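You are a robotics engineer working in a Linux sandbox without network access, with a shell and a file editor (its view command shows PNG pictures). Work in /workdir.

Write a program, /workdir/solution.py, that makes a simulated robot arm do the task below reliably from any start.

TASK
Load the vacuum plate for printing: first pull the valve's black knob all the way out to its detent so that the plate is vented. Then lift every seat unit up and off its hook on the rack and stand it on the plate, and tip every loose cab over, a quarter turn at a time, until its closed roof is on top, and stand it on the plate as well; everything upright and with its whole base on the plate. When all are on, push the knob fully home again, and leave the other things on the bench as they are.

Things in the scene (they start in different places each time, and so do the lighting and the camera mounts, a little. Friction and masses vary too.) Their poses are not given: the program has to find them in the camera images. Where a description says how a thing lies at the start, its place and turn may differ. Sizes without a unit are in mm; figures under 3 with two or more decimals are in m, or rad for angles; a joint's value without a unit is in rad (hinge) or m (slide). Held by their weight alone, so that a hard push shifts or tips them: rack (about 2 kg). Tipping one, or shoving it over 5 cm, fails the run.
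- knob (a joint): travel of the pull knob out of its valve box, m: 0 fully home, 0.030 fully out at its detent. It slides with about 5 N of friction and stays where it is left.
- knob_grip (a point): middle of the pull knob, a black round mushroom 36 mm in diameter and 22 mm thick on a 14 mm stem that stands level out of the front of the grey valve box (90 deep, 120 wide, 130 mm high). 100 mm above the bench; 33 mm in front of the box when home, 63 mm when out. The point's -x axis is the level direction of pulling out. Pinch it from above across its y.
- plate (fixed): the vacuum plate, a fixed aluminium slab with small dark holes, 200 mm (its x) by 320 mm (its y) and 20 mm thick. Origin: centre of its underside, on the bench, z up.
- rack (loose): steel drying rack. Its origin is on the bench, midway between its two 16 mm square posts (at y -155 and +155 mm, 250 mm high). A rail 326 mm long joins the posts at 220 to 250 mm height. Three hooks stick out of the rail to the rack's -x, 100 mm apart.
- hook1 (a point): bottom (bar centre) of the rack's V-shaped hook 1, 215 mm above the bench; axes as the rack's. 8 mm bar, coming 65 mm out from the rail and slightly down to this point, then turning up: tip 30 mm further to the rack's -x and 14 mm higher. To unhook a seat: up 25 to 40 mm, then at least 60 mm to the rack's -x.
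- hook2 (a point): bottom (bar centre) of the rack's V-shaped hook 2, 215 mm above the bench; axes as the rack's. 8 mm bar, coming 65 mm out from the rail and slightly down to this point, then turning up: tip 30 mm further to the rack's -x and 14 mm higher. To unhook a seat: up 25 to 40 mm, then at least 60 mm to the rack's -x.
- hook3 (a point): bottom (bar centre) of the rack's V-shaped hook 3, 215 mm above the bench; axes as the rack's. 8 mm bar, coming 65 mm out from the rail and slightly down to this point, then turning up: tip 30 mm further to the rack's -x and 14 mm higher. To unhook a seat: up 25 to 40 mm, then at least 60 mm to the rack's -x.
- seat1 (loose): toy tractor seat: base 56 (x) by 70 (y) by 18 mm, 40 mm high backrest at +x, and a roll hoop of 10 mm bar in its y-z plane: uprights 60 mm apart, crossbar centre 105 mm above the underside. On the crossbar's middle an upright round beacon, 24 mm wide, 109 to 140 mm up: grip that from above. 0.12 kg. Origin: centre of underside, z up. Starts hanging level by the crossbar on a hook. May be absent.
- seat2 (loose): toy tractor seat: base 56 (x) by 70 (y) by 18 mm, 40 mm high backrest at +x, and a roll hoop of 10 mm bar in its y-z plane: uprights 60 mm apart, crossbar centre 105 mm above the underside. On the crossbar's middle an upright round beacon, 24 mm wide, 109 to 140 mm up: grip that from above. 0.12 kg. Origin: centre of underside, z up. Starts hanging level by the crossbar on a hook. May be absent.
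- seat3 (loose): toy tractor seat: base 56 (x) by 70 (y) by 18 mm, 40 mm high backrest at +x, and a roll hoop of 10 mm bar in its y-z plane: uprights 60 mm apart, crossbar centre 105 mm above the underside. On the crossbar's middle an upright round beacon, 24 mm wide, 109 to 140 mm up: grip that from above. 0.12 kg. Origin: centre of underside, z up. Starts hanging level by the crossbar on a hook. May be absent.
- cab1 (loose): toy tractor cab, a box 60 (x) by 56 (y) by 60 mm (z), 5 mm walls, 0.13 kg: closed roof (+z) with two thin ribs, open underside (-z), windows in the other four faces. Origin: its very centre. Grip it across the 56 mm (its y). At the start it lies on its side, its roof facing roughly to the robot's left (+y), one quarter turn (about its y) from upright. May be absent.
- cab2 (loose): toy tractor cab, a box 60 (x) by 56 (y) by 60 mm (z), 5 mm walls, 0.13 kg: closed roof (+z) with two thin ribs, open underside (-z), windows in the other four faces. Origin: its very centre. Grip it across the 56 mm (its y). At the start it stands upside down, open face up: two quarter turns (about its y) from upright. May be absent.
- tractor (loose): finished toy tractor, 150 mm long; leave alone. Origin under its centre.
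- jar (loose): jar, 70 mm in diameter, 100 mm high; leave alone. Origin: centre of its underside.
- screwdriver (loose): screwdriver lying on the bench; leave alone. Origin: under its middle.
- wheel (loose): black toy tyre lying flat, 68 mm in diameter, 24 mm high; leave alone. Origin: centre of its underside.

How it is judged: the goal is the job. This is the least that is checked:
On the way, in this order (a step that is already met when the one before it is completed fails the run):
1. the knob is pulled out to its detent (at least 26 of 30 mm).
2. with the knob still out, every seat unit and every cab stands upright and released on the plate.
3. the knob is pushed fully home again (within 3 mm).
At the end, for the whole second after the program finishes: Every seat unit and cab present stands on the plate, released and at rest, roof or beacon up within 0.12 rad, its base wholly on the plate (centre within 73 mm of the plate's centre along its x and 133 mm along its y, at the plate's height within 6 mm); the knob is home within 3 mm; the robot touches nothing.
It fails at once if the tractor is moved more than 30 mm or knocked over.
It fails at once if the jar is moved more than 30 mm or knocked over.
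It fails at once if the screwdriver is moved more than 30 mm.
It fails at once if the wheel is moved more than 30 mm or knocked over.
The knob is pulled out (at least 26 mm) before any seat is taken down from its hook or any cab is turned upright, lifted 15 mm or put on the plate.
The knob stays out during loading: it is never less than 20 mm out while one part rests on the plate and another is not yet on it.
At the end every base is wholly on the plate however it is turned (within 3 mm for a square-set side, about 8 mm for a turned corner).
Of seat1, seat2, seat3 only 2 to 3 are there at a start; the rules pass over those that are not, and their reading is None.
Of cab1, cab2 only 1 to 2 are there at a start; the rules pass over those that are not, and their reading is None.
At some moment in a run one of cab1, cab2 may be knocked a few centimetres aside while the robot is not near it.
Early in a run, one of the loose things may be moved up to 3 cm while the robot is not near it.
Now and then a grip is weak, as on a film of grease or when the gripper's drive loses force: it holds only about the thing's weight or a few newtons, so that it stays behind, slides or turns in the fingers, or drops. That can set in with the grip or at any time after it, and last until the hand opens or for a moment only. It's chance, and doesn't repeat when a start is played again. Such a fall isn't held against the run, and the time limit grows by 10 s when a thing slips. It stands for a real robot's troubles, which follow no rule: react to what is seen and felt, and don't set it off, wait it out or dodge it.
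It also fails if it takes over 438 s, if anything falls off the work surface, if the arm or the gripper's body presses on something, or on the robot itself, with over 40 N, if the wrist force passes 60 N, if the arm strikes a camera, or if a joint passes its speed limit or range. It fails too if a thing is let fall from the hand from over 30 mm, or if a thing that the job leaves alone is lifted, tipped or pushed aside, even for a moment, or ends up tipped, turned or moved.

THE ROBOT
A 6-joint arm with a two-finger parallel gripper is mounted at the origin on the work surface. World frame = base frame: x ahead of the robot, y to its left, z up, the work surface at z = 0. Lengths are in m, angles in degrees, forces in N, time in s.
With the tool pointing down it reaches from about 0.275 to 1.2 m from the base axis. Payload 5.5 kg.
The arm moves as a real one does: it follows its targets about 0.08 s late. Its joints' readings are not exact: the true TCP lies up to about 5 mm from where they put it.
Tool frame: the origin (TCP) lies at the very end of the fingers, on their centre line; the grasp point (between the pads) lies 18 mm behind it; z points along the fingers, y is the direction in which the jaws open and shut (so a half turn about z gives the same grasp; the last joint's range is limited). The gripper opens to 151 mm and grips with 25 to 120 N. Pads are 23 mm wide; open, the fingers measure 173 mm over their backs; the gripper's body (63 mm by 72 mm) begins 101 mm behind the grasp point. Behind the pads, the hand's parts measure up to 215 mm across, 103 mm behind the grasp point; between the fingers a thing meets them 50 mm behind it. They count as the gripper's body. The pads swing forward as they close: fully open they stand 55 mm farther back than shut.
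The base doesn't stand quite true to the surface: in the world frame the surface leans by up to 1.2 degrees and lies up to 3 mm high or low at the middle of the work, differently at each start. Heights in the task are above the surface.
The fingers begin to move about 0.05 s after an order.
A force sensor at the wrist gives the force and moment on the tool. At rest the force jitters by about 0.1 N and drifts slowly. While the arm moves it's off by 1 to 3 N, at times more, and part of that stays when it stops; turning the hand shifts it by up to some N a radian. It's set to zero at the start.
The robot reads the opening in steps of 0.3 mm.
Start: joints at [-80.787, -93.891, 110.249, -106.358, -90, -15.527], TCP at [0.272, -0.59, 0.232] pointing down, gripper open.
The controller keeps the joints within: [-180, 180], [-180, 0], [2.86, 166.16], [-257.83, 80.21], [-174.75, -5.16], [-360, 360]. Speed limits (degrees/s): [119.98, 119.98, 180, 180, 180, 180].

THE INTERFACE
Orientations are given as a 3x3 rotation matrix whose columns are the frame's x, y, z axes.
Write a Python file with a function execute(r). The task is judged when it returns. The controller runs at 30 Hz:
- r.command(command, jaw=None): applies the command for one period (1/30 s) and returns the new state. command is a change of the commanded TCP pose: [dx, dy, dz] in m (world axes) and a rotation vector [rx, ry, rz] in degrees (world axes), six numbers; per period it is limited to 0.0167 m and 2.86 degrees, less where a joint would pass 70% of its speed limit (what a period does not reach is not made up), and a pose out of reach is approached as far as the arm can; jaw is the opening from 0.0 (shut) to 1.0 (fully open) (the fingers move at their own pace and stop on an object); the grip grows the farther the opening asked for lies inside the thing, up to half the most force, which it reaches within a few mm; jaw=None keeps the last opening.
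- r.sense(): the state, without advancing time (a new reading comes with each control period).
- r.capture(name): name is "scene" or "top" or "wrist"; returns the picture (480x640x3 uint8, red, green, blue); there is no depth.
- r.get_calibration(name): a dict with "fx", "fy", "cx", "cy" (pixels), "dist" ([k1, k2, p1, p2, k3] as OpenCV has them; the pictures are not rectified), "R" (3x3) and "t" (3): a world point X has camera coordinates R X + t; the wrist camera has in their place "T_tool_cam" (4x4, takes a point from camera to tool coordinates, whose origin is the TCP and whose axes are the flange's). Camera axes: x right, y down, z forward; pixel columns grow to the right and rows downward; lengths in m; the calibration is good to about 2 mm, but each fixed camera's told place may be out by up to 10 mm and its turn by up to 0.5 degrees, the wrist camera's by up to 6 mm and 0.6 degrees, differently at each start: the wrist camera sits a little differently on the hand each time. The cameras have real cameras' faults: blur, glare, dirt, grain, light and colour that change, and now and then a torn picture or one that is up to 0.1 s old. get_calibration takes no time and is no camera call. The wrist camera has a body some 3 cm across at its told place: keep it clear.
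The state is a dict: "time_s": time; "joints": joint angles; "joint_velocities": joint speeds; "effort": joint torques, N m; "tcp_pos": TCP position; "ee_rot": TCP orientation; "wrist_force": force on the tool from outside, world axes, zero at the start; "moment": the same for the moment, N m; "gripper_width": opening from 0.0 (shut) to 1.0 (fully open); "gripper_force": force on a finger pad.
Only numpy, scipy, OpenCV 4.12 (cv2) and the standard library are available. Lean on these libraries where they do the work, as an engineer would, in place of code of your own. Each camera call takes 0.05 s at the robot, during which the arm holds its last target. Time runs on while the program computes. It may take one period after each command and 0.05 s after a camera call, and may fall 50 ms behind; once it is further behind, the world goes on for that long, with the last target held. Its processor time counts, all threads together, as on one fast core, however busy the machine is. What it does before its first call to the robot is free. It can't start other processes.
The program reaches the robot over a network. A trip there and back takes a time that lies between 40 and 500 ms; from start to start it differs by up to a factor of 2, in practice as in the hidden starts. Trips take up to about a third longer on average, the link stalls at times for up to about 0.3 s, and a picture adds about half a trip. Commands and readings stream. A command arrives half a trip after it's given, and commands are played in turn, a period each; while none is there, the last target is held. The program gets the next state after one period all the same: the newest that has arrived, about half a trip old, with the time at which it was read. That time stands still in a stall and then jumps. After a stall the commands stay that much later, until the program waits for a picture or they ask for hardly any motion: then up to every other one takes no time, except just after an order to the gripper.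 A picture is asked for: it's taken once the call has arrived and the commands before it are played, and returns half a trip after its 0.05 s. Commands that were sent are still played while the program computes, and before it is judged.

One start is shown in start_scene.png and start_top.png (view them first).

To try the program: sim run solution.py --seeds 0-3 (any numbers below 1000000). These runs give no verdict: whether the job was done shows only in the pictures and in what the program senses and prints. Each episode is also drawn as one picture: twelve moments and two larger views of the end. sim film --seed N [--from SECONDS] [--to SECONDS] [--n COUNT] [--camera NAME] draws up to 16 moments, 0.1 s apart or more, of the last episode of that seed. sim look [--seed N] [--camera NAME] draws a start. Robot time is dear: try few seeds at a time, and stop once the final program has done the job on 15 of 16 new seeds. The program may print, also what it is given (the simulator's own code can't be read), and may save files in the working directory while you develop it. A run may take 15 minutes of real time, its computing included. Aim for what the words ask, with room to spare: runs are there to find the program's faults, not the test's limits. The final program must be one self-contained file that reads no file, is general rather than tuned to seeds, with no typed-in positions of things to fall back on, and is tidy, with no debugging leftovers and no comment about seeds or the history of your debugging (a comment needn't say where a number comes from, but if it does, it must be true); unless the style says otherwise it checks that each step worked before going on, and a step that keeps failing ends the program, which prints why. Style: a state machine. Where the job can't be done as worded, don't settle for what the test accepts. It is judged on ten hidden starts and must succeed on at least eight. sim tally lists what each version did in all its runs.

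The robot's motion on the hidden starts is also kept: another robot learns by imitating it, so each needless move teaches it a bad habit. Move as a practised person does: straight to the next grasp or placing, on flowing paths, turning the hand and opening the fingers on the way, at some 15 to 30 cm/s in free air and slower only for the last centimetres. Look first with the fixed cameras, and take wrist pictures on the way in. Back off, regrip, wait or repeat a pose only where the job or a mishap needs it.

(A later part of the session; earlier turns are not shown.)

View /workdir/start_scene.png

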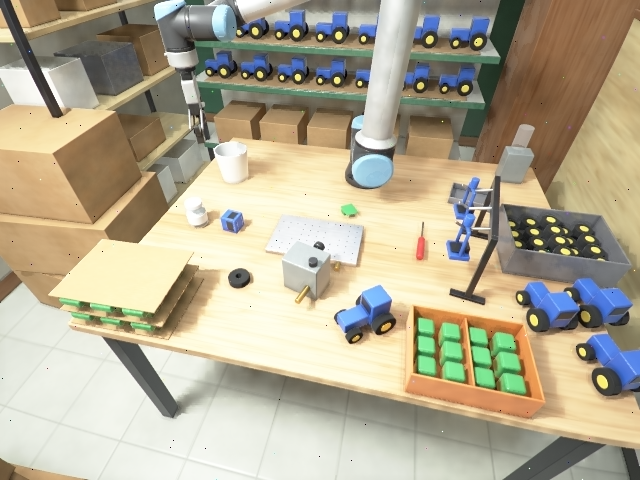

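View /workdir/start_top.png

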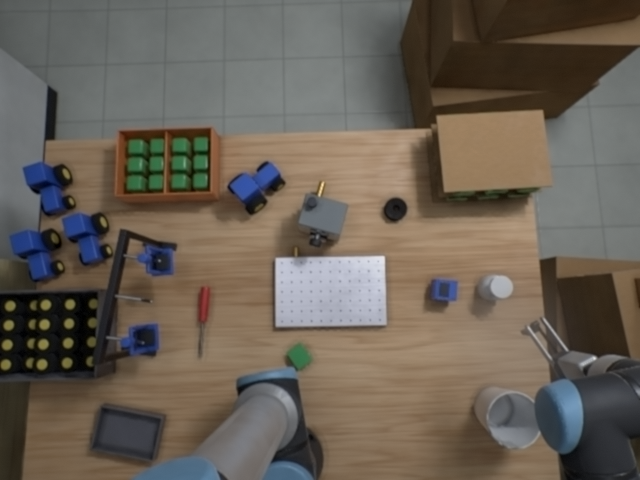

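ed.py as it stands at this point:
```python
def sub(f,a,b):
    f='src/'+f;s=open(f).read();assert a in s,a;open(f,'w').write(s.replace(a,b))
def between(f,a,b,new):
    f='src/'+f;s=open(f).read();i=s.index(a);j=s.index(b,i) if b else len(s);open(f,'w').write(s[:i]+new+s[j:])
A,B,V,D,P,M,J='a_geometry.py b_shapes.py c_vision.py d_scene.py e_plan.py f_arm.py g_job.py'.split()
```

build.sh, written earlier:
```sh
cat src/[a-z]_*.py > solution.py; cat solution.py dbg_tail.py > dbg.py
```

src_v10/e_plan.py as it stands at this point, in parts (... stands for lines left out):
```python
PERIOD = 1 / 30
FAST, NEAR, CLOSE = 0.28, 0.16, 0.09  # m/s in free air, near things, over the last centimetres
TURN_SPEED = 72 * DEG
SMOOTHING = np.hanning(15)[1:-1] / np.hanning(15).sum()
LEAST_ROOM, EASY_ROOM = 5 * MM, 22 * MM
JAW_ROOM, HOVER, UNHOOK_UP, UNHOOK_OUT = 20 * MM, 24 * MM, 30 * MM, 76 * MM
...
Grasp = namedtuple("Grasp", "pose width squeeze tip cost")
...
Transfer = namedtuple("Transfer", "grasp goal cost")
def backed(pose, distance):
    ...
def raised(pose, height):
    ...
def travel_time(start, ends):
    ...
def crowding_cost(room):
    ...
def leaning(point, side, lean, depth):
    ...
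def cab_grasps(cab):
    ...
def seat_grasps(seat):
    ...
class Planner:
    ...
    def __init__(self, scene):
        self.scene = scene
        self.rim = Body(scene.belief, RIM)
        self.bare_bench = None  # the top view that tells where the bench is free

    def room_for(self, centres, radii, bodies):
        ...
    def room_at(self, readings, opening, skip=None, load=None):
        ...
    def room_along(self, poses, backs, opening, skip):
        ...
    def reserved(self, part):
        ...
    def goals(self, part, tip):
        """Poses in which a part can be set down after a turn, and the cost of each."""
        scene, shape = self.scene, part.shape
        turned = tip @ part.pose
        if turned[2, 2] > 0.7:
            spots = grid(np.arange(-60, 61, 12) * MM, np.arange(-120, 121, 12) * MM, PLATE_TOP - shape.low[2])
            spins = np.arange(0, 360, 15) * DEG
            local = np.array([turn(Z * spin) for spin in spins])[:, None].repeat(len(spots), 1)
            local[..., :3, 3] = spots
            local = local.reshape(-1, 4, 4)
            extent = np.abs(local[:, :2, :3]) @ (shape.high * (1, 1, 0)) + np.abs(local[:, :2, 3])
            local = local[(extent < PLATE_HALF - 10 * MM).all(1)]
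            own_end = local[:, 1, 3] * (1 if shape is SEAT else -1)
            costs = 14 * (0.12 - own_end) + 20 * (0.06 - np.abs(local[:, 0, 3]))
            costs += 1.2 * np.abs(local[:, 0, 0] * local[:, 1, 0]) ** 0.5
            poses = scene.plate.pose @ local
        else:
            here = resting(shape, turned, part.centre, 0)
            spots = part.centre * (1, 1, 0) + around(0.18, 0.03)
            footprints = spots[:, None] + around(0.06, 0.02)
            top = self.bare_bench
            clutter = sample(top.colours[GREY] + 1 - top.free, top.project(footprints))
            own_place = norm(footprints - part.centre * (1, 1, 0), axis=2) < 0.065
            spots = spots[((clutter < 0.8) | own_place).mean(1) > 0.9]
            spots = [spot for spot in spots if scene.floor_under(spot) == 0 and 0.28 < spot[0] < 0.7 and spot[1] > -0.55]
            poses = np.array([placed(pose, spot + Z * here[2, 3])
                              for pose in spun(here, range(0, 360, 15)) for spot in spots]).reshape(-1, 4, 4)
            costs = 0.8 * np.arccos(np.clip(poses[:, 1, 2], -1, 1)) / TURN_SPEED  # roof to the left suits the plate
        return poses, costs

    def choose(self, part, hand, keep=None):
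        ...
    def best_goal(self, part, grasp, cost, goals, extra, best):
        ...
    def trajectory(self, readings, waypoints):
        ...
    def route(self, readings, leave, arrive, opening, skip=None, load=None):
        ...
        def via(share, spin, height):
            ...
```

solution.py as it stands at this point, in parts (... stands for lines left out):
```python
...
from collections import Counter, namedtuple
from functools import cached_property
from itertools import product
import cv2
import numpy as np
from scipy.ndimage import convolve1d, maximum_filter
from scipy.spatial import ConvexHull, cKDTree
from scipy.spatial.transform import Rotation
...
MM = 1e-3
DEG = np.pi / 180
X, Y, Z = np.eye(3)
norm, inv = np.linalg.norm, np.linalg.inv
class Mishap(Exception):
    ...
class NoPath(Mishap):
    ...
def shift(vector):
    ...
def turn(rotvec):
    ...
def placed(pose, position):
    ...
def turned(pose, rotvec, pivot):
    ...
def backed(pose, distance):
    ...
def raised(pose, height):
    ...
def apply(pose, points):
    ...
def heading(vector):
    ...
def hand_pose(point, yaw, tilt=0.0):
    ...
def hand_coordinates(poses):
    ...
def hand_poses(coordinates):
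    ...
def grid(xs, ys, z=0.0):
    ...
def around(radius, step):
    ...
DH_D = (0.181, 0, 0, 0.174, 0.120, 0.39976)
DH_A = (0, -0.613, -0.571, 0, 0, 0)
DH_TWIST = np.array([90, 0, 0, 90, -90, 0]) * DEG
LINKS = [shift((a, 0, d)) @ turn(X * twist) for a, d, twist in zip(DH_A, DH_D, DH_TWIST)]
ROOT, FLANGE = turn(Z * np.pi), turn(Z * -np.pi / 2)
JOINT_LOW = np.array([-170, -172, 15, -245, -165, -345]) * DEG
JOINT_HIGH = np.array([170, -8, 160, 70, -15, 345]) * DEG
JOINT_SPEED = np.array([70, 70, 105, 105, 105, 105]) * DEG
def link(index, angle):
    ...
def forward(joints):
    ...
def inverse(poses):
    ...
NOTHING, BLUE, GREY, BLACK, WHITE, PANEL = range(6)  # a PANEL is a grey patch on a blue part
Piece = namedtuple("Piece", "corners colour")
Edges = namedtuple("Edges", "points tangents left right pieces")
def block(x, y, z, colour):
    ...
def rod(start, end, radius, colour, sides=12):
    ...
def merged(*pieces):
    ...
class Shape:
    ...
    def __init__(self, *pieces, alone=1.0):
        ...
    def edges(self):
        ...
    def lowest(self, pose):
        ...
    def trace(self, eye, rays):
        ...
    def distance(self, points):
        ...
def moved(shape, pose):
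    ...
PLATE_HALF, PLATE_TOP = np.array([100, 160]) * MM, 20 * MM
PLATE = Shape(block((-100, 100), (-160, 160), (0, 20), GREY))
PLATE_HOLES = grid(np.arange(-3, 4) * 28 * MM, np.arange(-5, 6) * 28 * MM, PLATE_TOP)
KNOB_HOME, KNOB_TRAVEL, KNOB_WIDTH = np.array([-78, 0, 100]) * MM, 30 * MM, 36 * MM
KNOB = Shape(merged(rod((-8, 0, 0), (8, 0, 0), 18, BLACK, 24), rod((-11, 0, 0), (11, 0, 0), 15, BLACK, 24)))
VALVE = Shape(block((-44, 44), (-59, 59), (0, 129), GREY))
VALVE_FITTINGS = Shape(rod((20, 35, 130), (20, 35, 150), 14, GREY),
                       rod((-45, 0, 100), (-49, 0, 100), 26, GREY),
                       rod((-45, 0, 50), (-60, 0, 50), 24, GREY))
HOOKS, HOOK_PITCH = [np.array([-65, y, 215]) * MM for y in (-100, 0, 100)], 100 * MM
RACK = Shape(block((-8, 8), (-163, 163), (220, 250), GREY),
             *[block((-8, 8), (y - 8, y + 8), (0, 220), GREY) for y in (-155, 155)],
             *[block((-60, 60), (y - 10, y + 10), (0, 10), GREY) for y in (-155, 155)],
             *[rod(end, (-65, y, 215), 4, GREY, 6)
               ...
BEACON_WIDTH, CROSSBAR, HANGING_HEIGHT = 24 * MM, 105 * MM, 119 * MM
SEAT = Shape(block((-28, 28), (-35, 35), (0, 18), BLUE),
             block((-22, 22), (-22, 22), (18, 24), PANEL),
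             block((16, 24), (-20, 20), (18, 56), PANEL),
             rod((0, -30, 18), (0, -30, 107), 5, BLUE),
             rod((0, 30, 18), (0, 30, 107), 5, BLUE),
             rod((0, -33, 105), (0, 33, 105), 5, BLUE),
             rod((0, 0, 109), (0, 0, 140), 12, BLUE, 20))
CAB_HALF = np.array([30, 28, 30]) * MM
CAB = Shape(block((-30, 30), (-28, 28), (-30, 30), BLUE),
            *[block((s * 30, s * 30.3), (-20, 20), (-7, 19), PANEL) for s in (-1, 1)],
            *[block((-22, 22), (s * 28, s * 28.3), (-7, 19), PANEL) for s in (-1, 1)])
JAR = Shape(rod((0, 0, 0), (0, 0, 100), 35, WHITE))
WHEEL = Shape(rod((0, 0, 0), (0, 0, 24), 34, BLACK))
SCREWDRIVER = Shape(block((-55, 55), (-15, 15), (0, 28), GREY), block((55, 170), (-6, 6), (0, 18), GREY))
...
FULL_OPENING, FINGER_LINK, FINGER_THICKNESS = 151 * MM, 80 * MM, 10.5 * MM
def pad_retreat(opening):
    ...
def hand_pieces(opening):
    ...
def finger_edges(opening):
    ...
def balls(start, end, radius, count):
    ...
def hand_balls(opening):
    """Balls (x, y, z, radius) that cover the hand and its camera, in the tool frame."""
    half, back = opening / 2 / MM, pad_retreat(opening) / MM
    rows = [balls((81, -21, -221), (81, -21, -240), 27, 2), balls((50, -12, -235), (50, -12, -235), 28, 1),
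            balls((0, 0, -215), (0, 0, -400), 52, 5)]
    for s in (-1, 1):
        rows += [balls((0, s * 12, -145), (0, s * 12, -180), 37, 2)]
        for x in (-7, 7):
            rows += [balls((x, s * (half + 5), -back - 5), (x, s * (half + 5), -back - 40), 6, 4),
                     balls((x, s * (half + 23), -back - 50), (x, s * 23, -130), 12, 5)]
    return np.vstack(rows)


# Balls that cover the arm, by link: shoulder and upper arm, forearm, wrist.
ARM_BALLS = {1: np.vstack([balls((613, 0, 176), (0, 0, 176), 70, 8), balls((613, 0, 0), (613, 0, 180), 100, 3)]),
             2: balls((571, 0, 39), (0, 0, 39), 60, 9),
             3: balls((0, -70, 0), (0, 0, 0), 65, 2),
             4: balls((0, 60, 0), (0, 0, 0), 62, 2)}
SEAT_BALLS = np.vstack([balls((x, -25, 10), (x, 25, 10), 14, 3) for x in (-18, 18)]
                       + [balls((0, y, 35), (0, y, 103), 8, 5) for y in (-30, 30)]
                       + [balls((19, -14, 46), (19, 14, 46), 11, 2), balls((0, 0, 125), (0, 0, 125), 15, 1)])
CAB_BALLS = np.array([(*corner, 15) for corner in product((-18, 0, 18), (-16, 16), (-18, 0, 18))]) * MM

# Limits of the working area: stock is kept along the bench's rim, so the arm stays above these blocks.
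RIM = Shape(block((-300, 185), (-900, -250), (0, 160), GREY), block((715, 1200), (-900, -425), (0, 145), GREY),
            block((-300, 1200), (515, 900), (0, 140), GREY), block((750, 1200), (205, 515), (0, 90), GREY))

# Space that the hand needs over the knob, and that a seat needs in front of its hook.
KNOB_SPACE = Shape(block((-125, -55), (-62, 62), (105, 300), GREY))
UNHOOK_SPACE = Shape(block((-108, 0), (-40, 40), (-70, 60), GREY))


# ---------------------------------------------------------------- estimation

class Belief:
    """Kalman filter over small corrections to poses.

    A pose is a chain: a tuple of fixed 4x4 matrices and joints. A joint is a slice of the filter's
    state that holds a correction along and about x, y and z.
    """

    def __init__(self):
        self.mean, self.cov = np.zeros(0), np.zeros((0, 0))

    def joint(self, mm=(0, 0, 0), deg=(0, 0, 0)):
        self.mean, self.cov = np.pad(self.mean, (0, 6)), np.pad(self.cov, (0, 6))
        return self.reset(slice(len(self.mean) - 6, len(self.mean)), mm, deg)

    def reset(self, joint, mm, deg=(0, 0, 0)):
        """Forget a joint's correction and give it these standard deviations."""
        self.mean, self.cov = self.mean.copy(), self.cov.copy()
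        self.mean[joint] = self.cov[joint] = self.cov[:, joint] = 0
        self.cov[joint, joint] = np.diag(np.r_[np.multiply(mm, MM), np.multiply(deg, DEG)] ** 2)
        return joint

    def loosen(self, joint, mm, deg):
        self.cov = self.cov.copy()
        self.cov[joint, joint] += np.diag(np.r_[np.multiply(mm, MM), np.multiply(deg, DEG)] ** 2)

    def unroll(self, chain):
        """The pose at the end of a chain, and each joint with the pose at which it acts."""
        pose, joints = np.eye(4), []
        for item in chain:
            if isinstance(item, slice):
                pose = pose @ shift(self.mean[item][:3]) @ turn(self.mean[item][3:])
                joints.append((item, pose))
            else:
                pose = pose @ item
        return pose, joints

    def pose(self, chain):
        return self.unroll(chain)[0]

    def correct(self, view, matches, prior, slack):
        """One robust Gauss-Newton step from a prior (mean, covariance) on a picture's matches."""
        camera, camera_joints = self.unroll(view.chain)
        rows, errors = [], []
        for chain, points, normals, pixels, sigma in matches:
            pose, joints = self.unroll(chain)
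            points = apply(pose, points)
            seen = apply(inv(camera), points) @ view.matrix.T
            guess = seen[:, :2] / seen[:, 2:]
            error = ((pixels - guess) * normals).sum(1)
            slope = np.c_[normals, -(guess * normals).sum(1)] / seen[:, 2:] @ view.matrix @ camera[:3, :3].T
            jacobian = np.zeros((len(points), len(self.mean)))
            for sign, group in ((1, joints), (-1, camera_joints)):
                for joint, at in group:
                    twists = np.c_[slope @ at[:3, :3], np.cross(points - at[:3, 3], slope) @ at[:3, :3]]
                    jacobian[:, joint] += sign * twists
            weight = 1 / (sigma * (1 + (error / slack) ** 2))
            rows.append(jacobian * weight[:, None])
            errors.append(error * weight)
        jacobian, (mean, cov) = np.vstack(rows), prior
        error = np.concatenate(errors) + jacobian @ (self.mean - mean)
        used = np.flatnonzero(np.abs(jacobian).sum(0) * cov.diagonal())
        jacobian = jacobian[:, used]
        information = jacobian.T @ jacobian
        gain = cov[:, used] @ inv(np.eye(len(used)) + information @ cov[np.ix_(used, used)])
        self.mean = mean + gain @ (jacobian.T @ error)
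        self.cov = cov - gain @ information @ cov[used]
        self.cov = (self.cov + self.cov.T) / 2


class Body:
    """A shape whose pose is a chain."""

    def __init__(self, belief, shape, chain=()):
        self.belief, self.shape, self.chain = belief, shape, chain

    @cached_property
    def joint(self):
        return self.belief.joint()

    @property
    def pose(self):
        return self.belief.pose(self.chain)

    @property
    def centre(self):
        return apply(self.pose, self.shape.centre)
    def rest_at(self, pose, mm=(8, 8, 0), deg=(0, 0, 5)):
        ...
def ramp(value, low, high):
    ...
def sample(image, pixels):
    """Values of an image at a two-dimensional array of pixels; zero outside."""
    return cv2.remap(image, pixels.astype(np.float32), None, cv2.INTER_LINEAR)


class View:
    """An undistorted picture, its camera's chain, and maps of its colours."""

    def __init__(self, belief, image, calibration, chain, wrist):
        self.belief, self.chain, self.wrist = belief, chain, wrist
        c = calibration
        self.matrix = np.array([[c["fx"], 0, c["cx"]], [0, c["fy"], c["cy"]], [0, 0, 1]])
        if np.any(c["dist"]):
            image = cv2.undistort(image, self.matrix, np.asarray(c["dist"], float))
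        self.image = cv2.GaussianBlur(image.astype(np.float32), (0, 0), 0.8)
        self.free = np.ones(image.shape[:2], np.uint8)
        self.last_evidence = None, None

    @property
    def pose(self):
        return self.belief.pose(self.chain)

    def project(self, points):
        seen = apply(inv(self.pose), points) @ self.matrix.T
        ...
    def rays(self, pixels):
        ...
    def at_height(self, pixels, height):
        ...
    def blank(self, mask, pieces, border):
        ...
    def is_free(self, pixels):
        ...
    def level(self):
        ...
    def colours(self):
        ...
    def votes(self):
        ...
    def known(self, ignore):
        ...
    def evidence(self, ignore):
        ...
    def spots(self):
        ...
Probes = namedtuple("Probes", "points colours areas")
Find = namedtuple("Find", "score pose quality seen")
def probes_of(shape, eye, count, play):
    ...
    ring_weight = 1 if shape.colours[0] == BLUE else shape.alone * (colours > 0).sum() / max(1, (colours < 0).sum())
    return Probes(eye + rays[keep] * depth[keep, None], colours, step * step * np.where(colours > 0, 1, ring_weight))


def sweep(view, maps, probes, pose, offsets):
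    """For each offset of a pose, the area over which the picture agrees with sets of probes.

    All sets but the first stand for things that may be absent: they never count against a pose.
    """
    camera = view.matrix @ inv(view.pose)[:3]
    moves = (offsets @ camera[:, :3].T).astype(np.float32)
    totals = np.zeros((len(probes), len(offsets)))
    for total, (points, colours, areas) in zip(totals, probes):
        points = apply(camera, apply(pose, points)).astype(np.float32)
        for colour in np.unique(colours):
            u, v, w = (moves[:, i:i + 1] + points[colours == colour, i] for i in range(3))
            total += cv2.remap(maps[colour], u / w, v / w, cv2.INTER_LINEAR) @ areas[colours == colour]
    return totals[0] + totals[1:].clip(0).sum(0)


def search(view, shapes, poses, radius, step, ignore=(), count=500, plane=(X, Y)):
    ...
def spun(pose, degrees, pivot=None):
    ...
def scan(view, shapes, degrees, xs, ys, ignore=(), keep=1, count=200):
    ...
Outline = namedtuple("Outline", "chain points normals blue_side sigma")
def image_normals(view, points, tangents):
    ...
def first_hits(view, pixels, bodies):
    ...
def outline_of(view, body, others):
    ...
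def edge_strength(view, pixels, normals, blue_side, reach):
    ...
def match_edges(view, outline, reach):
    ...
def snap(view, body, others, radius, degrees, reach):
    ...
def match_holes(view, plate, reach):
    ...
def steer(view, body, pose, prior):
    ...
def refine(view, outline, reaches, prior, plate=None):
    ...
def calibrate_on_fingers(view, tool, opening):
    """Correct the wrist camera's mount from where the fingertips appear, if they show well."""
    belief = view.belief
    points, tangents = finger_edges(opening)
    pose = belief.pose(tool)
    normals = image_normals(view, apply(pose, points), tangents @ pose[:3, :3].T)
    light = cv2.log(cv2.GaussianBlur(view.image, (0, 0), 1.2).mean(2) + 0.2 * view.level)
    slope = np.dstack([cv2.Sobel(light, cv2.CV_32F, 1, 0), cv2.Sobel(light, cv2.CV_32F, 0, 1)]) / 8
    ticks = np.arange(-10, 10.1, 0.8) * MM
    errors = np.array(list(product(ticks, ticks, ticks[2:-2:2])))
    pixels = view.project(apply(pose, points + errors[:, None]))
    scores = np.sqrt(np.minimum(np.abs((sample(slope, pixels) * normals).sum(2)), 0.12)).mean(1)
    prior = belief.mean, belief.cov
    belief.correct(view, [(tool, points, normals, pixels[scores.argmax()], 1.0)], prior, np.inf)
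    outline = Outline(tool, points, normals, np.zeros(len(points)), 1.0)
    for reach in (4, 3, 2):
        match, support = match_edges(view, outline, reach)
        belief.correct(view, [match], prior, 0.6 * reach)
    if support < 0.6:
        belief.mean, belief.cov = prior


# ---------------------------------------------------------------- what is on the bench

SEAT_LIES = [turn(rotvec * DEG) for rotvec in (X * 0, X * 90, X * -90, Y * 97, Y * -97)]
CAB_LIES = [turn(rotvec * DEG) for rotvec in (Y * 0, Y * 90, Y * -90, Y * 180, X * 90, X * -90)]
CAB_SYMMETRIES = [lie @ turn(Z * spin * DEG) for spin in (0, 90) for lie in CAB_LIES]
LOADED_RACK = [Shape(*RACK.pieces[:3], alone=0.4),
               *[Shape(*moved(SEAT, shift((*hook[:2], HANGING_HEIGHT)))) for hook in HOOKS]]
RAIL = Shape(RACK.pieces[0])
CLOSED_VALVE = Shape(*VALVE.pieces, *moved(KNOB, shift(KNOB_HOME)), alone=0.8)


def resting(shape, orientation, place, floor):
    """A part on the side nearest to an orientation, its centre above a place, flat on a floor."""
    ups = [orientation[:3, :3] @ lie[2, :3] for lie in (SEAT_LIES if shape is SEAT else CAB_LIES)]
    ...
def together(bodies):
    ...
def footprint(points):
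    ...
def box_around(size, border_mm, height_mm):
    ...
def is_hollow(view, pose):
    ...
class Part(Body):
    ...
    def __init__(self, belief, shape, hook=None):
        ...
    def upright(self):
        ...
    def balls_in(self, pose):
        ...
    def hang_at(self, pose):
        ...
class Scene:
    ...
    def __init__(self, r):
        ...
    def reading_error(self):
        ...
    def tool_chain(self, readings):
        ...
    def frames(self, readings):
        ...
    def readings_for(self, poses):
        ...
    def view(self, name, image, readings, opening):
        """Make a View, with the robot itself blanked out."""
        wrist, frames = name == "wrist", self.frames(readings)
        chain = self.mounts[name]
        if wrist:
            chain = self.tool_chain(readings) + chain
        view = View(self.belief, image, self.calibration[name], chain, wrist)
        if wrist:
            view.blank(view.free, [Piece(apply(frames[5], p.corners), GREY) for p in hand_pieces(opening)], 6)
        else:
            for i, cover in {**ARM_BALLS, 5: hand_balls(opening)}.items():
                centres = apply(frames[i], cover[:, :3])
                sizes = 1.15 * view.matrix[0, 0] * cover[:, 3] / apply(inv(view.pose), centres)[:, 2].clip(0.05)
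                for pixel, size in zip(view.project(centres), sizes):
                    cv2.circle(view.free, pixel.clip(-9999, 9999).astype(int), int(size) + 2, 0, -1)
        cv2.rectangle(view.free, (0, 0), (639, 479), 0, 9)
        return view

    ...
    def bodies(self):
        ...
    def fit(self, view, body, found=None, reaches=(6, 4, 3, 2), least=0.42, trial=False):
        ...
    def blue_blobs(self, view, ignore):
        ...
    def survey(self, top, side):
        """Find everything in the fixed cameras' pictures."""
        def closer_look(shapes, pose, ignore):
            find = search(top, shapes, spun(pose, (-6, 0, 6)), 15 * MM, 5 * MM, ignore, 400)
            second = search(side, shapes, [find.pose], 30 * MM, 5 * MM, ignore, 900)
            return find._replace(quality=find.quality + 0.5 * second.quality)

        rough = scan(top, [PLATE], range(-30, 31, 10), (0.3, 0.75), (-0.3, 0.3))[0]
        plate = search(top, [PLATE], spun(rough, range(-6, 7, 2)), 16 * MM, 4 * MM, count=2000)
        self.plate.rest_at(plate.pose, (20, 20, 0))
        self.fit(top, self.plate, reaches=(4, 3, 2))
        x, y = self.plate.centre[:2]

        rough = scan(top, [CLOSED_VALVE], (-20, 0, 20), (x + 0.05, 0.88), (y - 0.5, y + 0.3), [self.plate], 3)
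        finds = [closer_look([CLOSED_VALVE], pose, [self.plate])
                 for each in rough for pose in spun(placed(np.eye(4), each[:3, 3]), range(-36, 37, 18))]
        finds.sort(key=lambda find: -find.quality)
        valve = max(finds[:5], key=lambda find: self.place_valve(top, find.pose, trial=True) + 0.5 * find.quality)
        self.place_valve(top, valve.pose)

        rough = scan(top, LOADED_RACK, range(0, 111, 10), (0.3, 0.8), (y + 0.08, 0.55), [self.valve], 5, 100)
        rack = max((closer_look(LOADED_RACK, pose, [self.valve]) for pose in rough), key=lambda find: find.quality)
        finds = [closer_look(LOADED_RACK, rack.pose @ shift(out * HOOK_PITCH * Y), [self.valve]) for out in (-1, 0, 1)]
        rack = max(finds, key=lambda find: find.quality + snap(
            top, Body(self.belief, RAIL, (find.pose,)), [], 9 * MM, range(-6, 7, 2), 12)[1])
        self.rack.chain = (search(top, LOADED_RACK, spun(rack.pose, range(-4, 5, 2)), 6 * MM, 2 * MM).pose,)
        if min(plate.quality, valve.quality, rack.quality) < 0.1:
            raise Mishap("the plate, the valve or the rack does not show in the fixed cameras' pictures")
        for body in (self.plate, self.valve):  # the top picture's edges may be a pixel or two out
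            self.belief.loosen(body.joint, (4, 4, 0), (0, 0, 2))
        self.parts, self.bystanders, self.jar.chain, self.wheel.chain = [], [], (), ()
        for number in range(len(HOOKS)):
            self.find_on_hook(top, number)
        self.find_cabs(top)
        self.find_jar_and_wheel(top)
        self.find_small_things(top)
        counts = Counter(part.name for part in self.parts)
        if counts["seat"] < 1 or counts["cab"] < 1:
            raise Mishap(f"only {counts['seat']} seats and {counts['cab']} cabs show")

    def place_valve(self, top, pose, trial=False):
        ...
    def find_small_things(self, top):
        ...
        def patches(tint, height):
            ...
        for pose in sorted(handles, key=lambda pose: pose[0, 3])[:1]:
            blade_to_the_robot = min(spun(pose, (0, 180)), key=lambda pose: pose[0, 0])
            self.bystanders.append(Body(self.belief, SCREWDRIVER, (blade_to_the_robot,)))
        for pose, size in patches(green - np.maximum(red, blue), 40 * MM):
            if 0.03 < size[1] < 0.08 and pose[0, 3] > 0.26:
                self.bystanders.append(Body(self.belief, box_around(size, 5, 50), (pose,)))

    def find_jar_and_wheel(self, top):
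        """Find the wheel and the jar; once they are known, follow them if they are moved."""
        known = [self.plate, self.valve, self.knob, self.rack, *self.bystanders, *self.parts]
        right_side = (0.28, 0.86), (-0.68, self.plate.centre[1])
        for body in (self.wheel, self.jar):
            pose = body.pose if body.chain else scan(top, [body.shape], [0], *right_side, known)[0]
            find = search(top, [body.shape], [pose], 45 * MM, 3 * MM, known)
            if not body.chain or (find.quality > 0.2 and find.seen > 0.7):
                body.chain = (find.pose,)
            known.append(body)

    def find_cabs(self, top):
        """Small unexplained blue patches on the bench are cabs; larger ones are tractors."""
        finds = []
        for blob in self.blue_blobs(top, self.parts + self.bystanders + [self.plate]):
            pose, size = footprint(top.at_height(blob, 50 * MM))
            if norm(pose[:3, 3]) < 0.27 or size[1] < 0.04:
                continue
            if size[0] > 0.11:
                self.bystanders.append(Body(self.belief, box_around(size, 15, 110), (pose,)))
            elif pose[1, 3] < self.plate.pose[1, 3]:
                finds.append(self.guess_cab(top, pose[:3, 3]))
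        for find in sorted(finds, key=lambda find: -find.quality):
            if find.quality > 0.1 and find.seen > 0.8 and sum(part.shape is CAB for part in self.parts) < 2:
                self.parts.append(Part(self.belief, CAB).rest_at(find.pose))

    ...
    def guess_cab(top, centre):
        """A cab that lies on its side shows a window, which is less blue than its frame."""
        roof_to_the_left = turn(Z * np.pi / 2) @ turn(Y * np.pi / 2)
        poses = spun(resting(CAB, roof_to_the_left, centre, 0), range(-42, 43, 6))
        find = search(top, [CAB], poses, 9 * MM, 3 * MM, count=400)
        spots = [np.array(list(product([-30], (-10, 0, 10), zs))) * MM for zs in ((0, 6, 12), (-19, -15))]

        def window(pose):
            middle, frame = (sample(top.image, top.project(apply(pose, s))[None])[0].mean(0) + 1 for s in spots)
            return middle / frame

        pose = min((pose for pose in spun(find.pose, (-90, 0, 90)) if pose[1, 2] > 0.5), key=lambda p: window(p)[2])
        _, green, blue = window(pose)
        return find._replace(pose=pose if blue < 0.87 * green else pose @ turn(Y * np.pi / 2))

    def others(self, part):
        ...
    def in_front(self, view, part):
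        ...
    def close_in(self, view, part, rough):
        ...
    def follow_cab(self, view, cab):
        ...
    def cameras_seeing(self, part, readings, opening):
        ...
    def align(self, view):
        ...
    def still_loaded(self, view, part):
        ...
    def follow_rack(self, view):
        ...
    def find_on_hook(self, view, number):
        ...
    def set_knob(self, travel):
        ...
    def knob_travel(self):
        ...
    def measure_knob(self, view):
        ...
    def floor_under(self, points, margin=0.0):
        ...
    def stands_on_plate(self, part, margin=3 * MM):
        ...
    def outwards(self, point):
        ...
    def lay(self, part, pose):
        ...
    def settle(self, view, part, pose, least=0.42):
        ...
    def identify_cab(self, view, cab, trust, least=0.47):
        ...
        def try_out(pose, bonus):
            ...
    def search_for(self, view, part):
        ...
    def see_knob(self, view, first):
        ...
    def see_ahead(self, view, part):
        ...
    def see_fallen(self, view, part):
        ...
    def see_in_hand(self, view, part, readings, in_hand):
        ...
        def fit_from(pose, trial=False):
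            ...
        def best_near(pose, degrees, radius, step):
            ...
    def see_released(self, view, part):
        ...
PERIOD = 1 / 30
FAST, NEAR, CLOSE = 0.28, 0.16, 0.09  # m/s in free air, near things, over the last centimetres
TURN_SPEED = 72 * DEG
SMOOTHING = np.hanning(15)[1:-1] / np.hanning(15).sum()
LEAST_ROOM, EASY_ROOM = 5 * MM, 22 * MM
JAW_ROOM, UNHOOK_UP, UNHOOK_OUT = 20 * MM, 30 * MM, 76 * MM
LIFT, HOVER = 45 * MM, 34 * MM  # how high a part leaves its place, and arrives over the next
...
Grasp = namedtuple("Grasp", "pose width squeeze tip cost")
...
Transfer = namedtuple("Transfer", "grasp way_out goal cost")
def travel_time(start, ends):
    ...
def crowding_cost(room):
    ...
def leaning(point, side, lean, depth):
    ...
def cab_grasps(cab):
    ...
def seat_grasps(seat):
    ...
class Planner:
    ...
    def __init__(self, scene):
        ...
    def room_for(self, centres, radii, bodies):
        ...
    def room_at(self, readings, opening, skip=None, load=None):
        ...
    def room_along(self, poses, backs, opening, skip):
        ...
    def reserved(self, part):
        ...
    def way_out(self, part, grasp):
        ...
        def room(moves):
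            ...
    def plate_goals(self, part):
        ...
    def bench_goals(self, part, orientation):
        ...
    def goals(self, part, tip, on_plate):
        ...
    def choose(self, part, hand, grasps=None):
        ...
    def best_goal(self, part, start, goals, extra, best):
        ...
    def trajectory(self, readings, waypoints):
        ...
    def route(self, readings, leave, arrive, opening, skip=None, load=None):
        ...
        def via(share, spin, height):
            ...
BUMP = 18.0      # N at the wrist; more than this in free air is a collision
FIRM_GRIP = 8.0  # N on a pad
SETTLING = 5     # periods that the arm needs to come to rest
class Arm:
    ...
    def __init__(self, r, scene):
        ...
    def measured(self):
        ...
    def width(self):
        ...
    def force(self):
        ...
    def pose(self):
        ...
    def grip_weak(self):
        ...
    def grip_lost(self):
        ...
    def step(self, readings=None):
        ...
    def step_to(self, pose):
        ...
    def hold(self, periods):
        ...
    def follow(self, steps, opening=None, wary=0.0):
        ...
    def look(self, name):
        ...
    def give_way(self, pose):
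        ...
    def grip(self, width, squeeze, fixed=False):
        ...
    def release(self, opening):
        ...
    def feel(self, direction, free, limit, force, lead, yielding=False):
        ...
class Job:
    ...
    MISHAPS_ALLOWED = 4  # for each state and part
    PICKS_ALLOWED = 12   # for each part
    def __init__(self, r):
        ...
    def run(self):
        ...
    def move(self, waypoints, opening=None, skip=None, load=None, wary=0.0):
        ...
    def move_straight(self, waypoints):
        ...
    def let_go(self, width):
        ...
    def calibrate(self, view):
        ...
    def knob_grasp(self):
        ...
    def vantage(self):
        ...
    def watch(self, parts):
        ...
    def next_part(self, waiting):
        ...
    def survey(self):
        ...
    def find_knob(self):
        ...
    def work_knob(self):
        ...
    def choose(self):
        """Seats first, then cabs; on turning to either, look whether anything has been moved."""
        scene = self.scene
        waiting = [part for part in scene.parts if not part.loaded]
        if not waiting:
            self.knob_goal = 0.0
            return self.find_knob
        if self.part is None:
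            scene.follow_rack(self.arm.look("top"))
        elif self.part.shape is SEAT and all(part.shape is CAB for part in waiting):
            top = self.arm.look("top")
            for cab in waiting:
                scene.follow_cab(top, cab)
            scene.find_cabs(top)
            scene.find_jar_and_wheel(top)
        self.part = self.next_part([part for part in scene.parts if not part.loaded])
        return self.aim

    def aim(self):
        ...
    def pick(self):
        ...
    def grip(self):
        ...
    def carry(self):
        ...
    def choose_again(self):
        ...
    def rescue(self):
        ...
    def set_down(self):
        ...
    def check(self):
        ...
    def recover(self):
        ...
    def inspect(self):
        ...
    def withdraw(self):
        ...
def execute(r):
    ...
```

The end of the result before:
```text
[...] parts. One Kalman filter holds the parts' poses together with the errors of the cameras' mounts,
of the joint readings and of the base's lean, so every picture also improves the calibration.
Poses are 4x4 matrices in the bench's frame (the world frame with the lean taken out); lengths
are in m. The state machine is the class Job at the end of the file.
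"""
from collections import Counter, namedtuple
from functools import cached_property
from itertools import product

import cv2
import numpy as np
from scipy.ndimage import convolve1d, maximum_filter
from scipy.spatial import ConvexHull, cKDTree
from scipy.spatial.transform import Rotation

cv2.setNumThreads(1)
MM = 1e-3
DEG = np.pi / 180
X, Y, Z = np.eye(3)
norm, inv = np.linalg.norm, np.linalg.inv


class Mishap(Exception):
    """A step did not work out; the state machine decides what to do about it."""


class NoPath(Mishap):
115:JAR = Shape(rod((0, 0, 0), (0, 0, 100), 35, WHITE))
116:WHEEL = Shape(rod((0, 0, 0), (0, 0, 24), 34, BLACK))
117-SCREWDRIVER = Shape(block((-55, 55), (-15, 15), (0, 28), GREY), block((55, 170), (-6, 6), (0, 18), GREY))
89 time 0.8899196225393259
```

```bash
cd /workdir && cat > p.py <<'E'
from ed import *
sub(V,'''    All sets but the first stand for things that may be absent: they never count against a pose.
''','''    Of the sets after the first, one may stand for a thing that is absent: it does not count against a pose.
''')
sub(V,"    return totals[0] + totals[1:].clip(0).sum(0)","    return totals.sum(0) - totals[1:].min(0, initial=0)")
sub(V,'''    @property
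    def pose(self):
        return self.belief.pose(self.chain)

    def project(''','''    @property
    def pose(self):
        return self.belief.pose(self.chain)

    @cached_property
    def without_haze(self):
        """The same view less a veil of glare, which is judged from the darkest pixels nearby."""
        darkest = cv2.blur(cv2.erode(self.image.min(2), np.ones((91, 91))), (61, 61))
        veil = np.clip(0.7 * darkest - 0.1 * self.level, 0, 0.4 * self.level)
        image = np.maximum(self.image - veil[..., None], 0)
        return View(self.belief, image, self.matrix, self.chain, self.wrist, self.free)

    def project(''')
between(V,"    def __init__(self, belief, image, calibration, chain, wrist):","    @property\n    def pose(self):\n        return self.belief.pose(self.chain)\n\n    @cached_property\n    def without",'''    def __init__(self, belief, image, matrix, chain, wrist, free):
        self.belief, self.image, self.matrix, self.chain, self.wrist = belief, image, matrix, chain, wrist
        self.free = free  # mask of the pixels that do not show the robot
        self.last_evidence = None, None

''')
sub(D,'''        chain = self.mounts[name]
        if wrist:
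            chain = self.tool_chain(readings) + chain
        view = View(self.belief, image, self.calibration[name], chain, wrist)
''','''        chain, c = self.mounts[name], self.calibration[name]
        if wrist:
            chain = self.tool_chain(readings) + chain
        matrix = np.array([[c["fx"], 0, c["cx"]], [0, c["fy"], c["cy"]], [0, 0, 1]])
        if np.any(c["dist"]):
            image = cv2.undistort(image, matrix, np.asarray(c["dist"], float))
        image = cv2.GaussianBlur(image.astype(np.float32), (0, 0), 0.8)
        view = View(self.belief, image, matrix, chain, wrist, np.ones(image.shape[:2], np.uint8))
''')
sub(D,'''        self.find_cabs(top)
        self.find_jar_and_wheel(top)
''','''        self.find_cabs(top.without_haze)
        self.find_jar_and_wheel(top.without_haze, side)
''')
between(D,"    def find_jar_and_wheel(","    def find_cabs(",'''    def find_jar_and_wheel(self, top, side):
        """Of the likely places in the top picture, take those that the side picture bears out."""
        known = [self.plate, self.valve, self.knob, self.rack, *self.bystanders, *self.parts]
        for body in (self.wheel, self.jar):
            rough = scan(top, [body.shape], [0], (0.28, 0.86), (-0.68, self.plate.centre[1]), known, 4)
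            finds = [search(top, [body.shape], [pose], 15 * MM, 3 * MM, known) for pose in rough]
            best = max(finds, key=lambda find: find.quality + find.seen + 0.5 * search(
                side, [body.shape], [find.pose], 25 * MM, 5 * MM, known).quality)
            body.chain = (best.pose,)
            known.append(body)

    def follow_jar_and_wheel(self, top):
        for body in (self.wheel, self.jar):
            others = [other for other in self.bodies if other is not body]
            find = search(top, [body.shape], [body.pose], 45 * MM, 3 * MM, others)
            if find.quality > 0.2 and find.seen > 0.7:
                body.chain = (find.pose,)

''')
sub(J,'''            top = self.arm.look("top")
            for cab''','''            top = self.arm.look("top").without_haze
            for cab''')
sub(J,"scene.find_jar_and_wheel(top)","scene.follow_jar_and_wheel(top)")
E
python3 p.py && sh build.sh && grep -n "View(" src/*.py *.py | grep -v "^solution\|^dbg.py\|^inj.py\|^p.py"; grep -n "bare_bench" -B3 -A8 src/e_plan.py; timeout 900 python3 t14.py cmp
```

View /workdir/d/y.png

```text
src/c_vision.py:128:        return View(self.belief, image, self.matrix, self.chain, self.wrist, self.free)
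src/d_scene.py:127:        view = View(self.belief, image, matrix, chain, wrist, np.ones(image.shape[:2], np.uint8))
78-    def __init__(self, scene):
79-        self.scene = scene
80-        self.rim = Body(scene.belief, RIM)
81:        self.bare_bench = None  # the top view that tells where the bench is free
82-        self.barred = {}        # for each part, the places to which no path was found
83-
84-    def room_for(self, centres, radii, bodies):
85-        """Least gap between each row of balls and some bodies."""
86-        points, sizes = centres.reshape(-1, 3), np.broadcast_to(radii, centres.shape[:2]).ravel()
87-        gaps = np.full(len(points), 2 * EASY_ROOM)
88-        for body in bodies:
89-            local, shape = apply(inv(body.pose), points), body.shape
--
163-
164-    def bench_goals(self, part, orientation):
165-        """Poses on bare bench near a part, and their costs: a roof to the left suits the last turn."""
166:        top, centre = self.bare_bench, part.centre * (1, 1, 0)
167-        spots = centre + around(0.18, 0.03)
168-        footprints = spots[:, None] + around(0.06, 0.02)
169-        clutter = sample(top.colours[GREY] + 1 - top.free, top.project(footprints))
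170-        bare = ((clutter < 0.8) | (norm(footprints - centre, axis=2) < 0.065)).mean(1) > 0.9
171-        handy = (np.abs(spots[:, 0] - 0.49) < 0.21) & (spots[:, 1] > -0.55)
172-        spots = spots[bare & handy & (self.scene.floor_under(spots) == 0)]
173-        here = resting(part.shape, orientation, centre, 0)
174-        poses = [placed(pose, spot + Z * here[2, 3]) for pose in spun(here, range(0, 360, 15)) for spot in spots]
89 time 0.9966543244157303
18.0 ['n']  [1, 2, None, None] [1, 2, None, None] 6 5
26.0 ['n', 'cabs']  [0, 1, 2, None, None] [0, 1, 2, None, None] 6 5
28.0 ['n']  [0, 2, None] [0, 2, None] 6 5
39.0 ['wheel']  [0, 1, 2, None] [0, 1, 2, None] 6 6
40.0 ['wheel']  [0, 1, 2, None, None] [0, 1, 2, None, None] 6 6
41.0 ['n']  [0, 1, 2, None, None] [0, 1, 2, None, None] 6 5
53.0 ['n']  [0, 2, None] [0, 2, None] 6 5
55.0 ['rack', 'hooks', 'err']  [None, None] [0, 1, None, None] 5 5
62.0 ['n']  [0, 1, 2, None] [0, 1, 2, None] 6 5
65.0 ['jar', 'wheel', 'hooks']  [0, 1, None] [0, 1, None, None] 6 6
fa7c ['cabs']  [0, 1, None] [0, 1, None] 6 6
```

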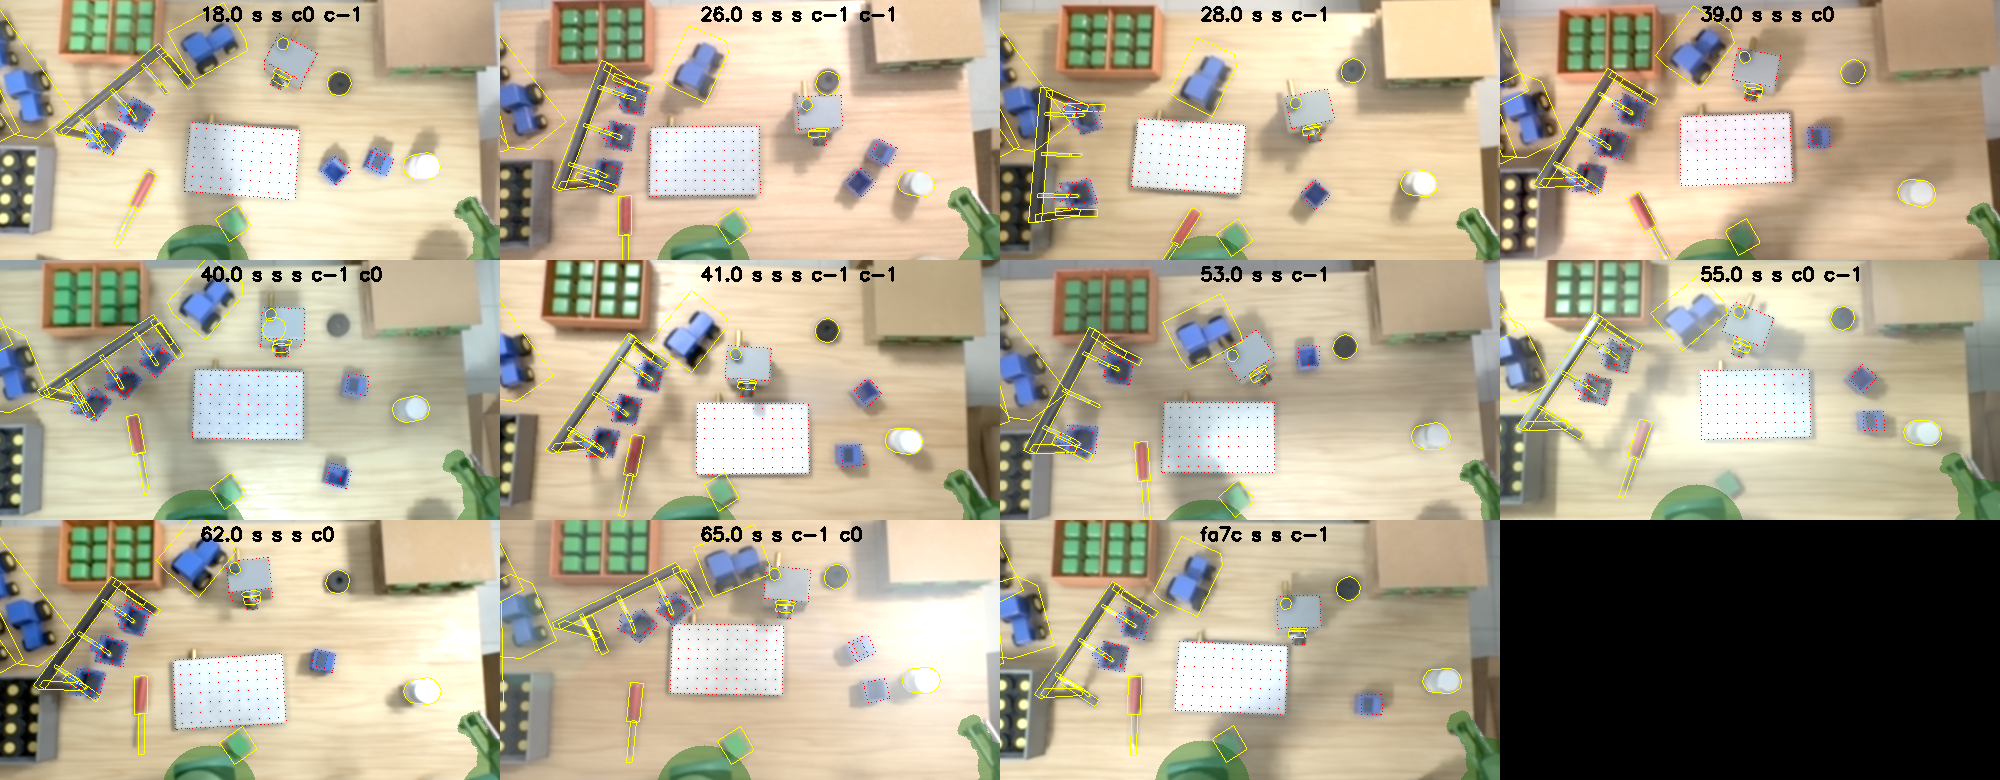

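```bash
cd /workdir && cat > p.py <<'E'
from ed import *
sub(D,'''        self.find_cabs(top.without_haze)
''','''        self.find_tractors(top)
        self.find_cabs(top)
''')
between(D,"    def find_cabs(","        for find in sorted(finds, key=lambda find: -find.quality):\n            if find.quality > 0.1",'''    def blue_things(self, top):
        """The footprints of the blue things on the bench that are not yet known."""
        blobs = self.blue_blobs(top, self.parts + self.bystanders + [self.plate, self.valve])
        things = [footprint(top.at_height(blob, 50 * MM)) for blob in blobs]
        return [(pose, size) for pose, size in things if norm(pose[:3, 3]) > 0.27 and size[1] > 0.04]

    def find_tractors(self, top):
        self.bystanders += [Body(self.belief, box_around(size, 15, 110), (pose,))
                            for pose, size in self.blue_things(top) if size[0] > TRACTOR_OR_CAB]

    def find_cabs(self, top):
        """Small blue things on the plate's right are cabs."""
        finds = [self.guess_cab(top, pose[:3, 3]) for pose, size in self.blue_things(top.without_haze)
                 if size[0] < TRACTOR_OR_CAB and pose[1, 3] < self.plate.pose[1, 3]]
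''')
sub(D,"find = search(top, [CAB], poses, 9 * MM, 3 * MM, count=400)","find = search(top.without_haze, [CAB], poses, 9 * MM, 3 * MM, count=400)")
sub(D,"RAIL = Shape","TRACTOR_OR_CAB = 110 * MM  # a blue patch longer than this is a tractor\nRAIL = Shape")
sub(J,'''            top = self.arm.look("top").without_haze
            for cab in waiting:
                scene.follow_cab(top, cab)''','''            top = self.arm.look("top")
            for cab in waiting:
                scene.follow_cab(top.without_haze, cab)''')
sub(J,"scene.follow_jar_and_wheel(top)","scene.follow_jar_and_wheel(top.without_haze)")
sub(D,'''            rough = scan(top, [body.shape], [0], (0.28, 0.86), (-0.68, self.plate.centre[1]), known, 4)
''','''            rough = [pose for view in (top, side) for pose in scan(
                view, [body.shape], [0], (0.28, 0.86), (-0.68, self.plate.centre[1]), known, 2)]
''')
sub(D,"[pose], 15 * MM, 3 * MM, known) for pose in rough]","[pose], 30 * MM, 3 * MM, known) for pose in rough]")
E
python3 p.py && sh build.sh; timeout 900 python3 t14.py cmp
```

View /workdir/d/y.png

```text
89 time 1.046063721775281
26.0 ['cabs']  [0, 1, 2, None, None] [0, 1, 2, None, None] 6 6
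39.0 ['wheel']  [0, 1, 2, None] [0, 1, 2, None] 6 6
40.0 ['wheel']  [0, 1, 2, None, None] [0, 1, 2, None, None] 6 6
55.0 ['rack', 'hooks', 'err']  [None, None] [0, 1, None, None] 5 5
65.0 ['jar', 'wheel', 'hooks']  [0, 1, None] [0, 1, None, None] 6 6
```

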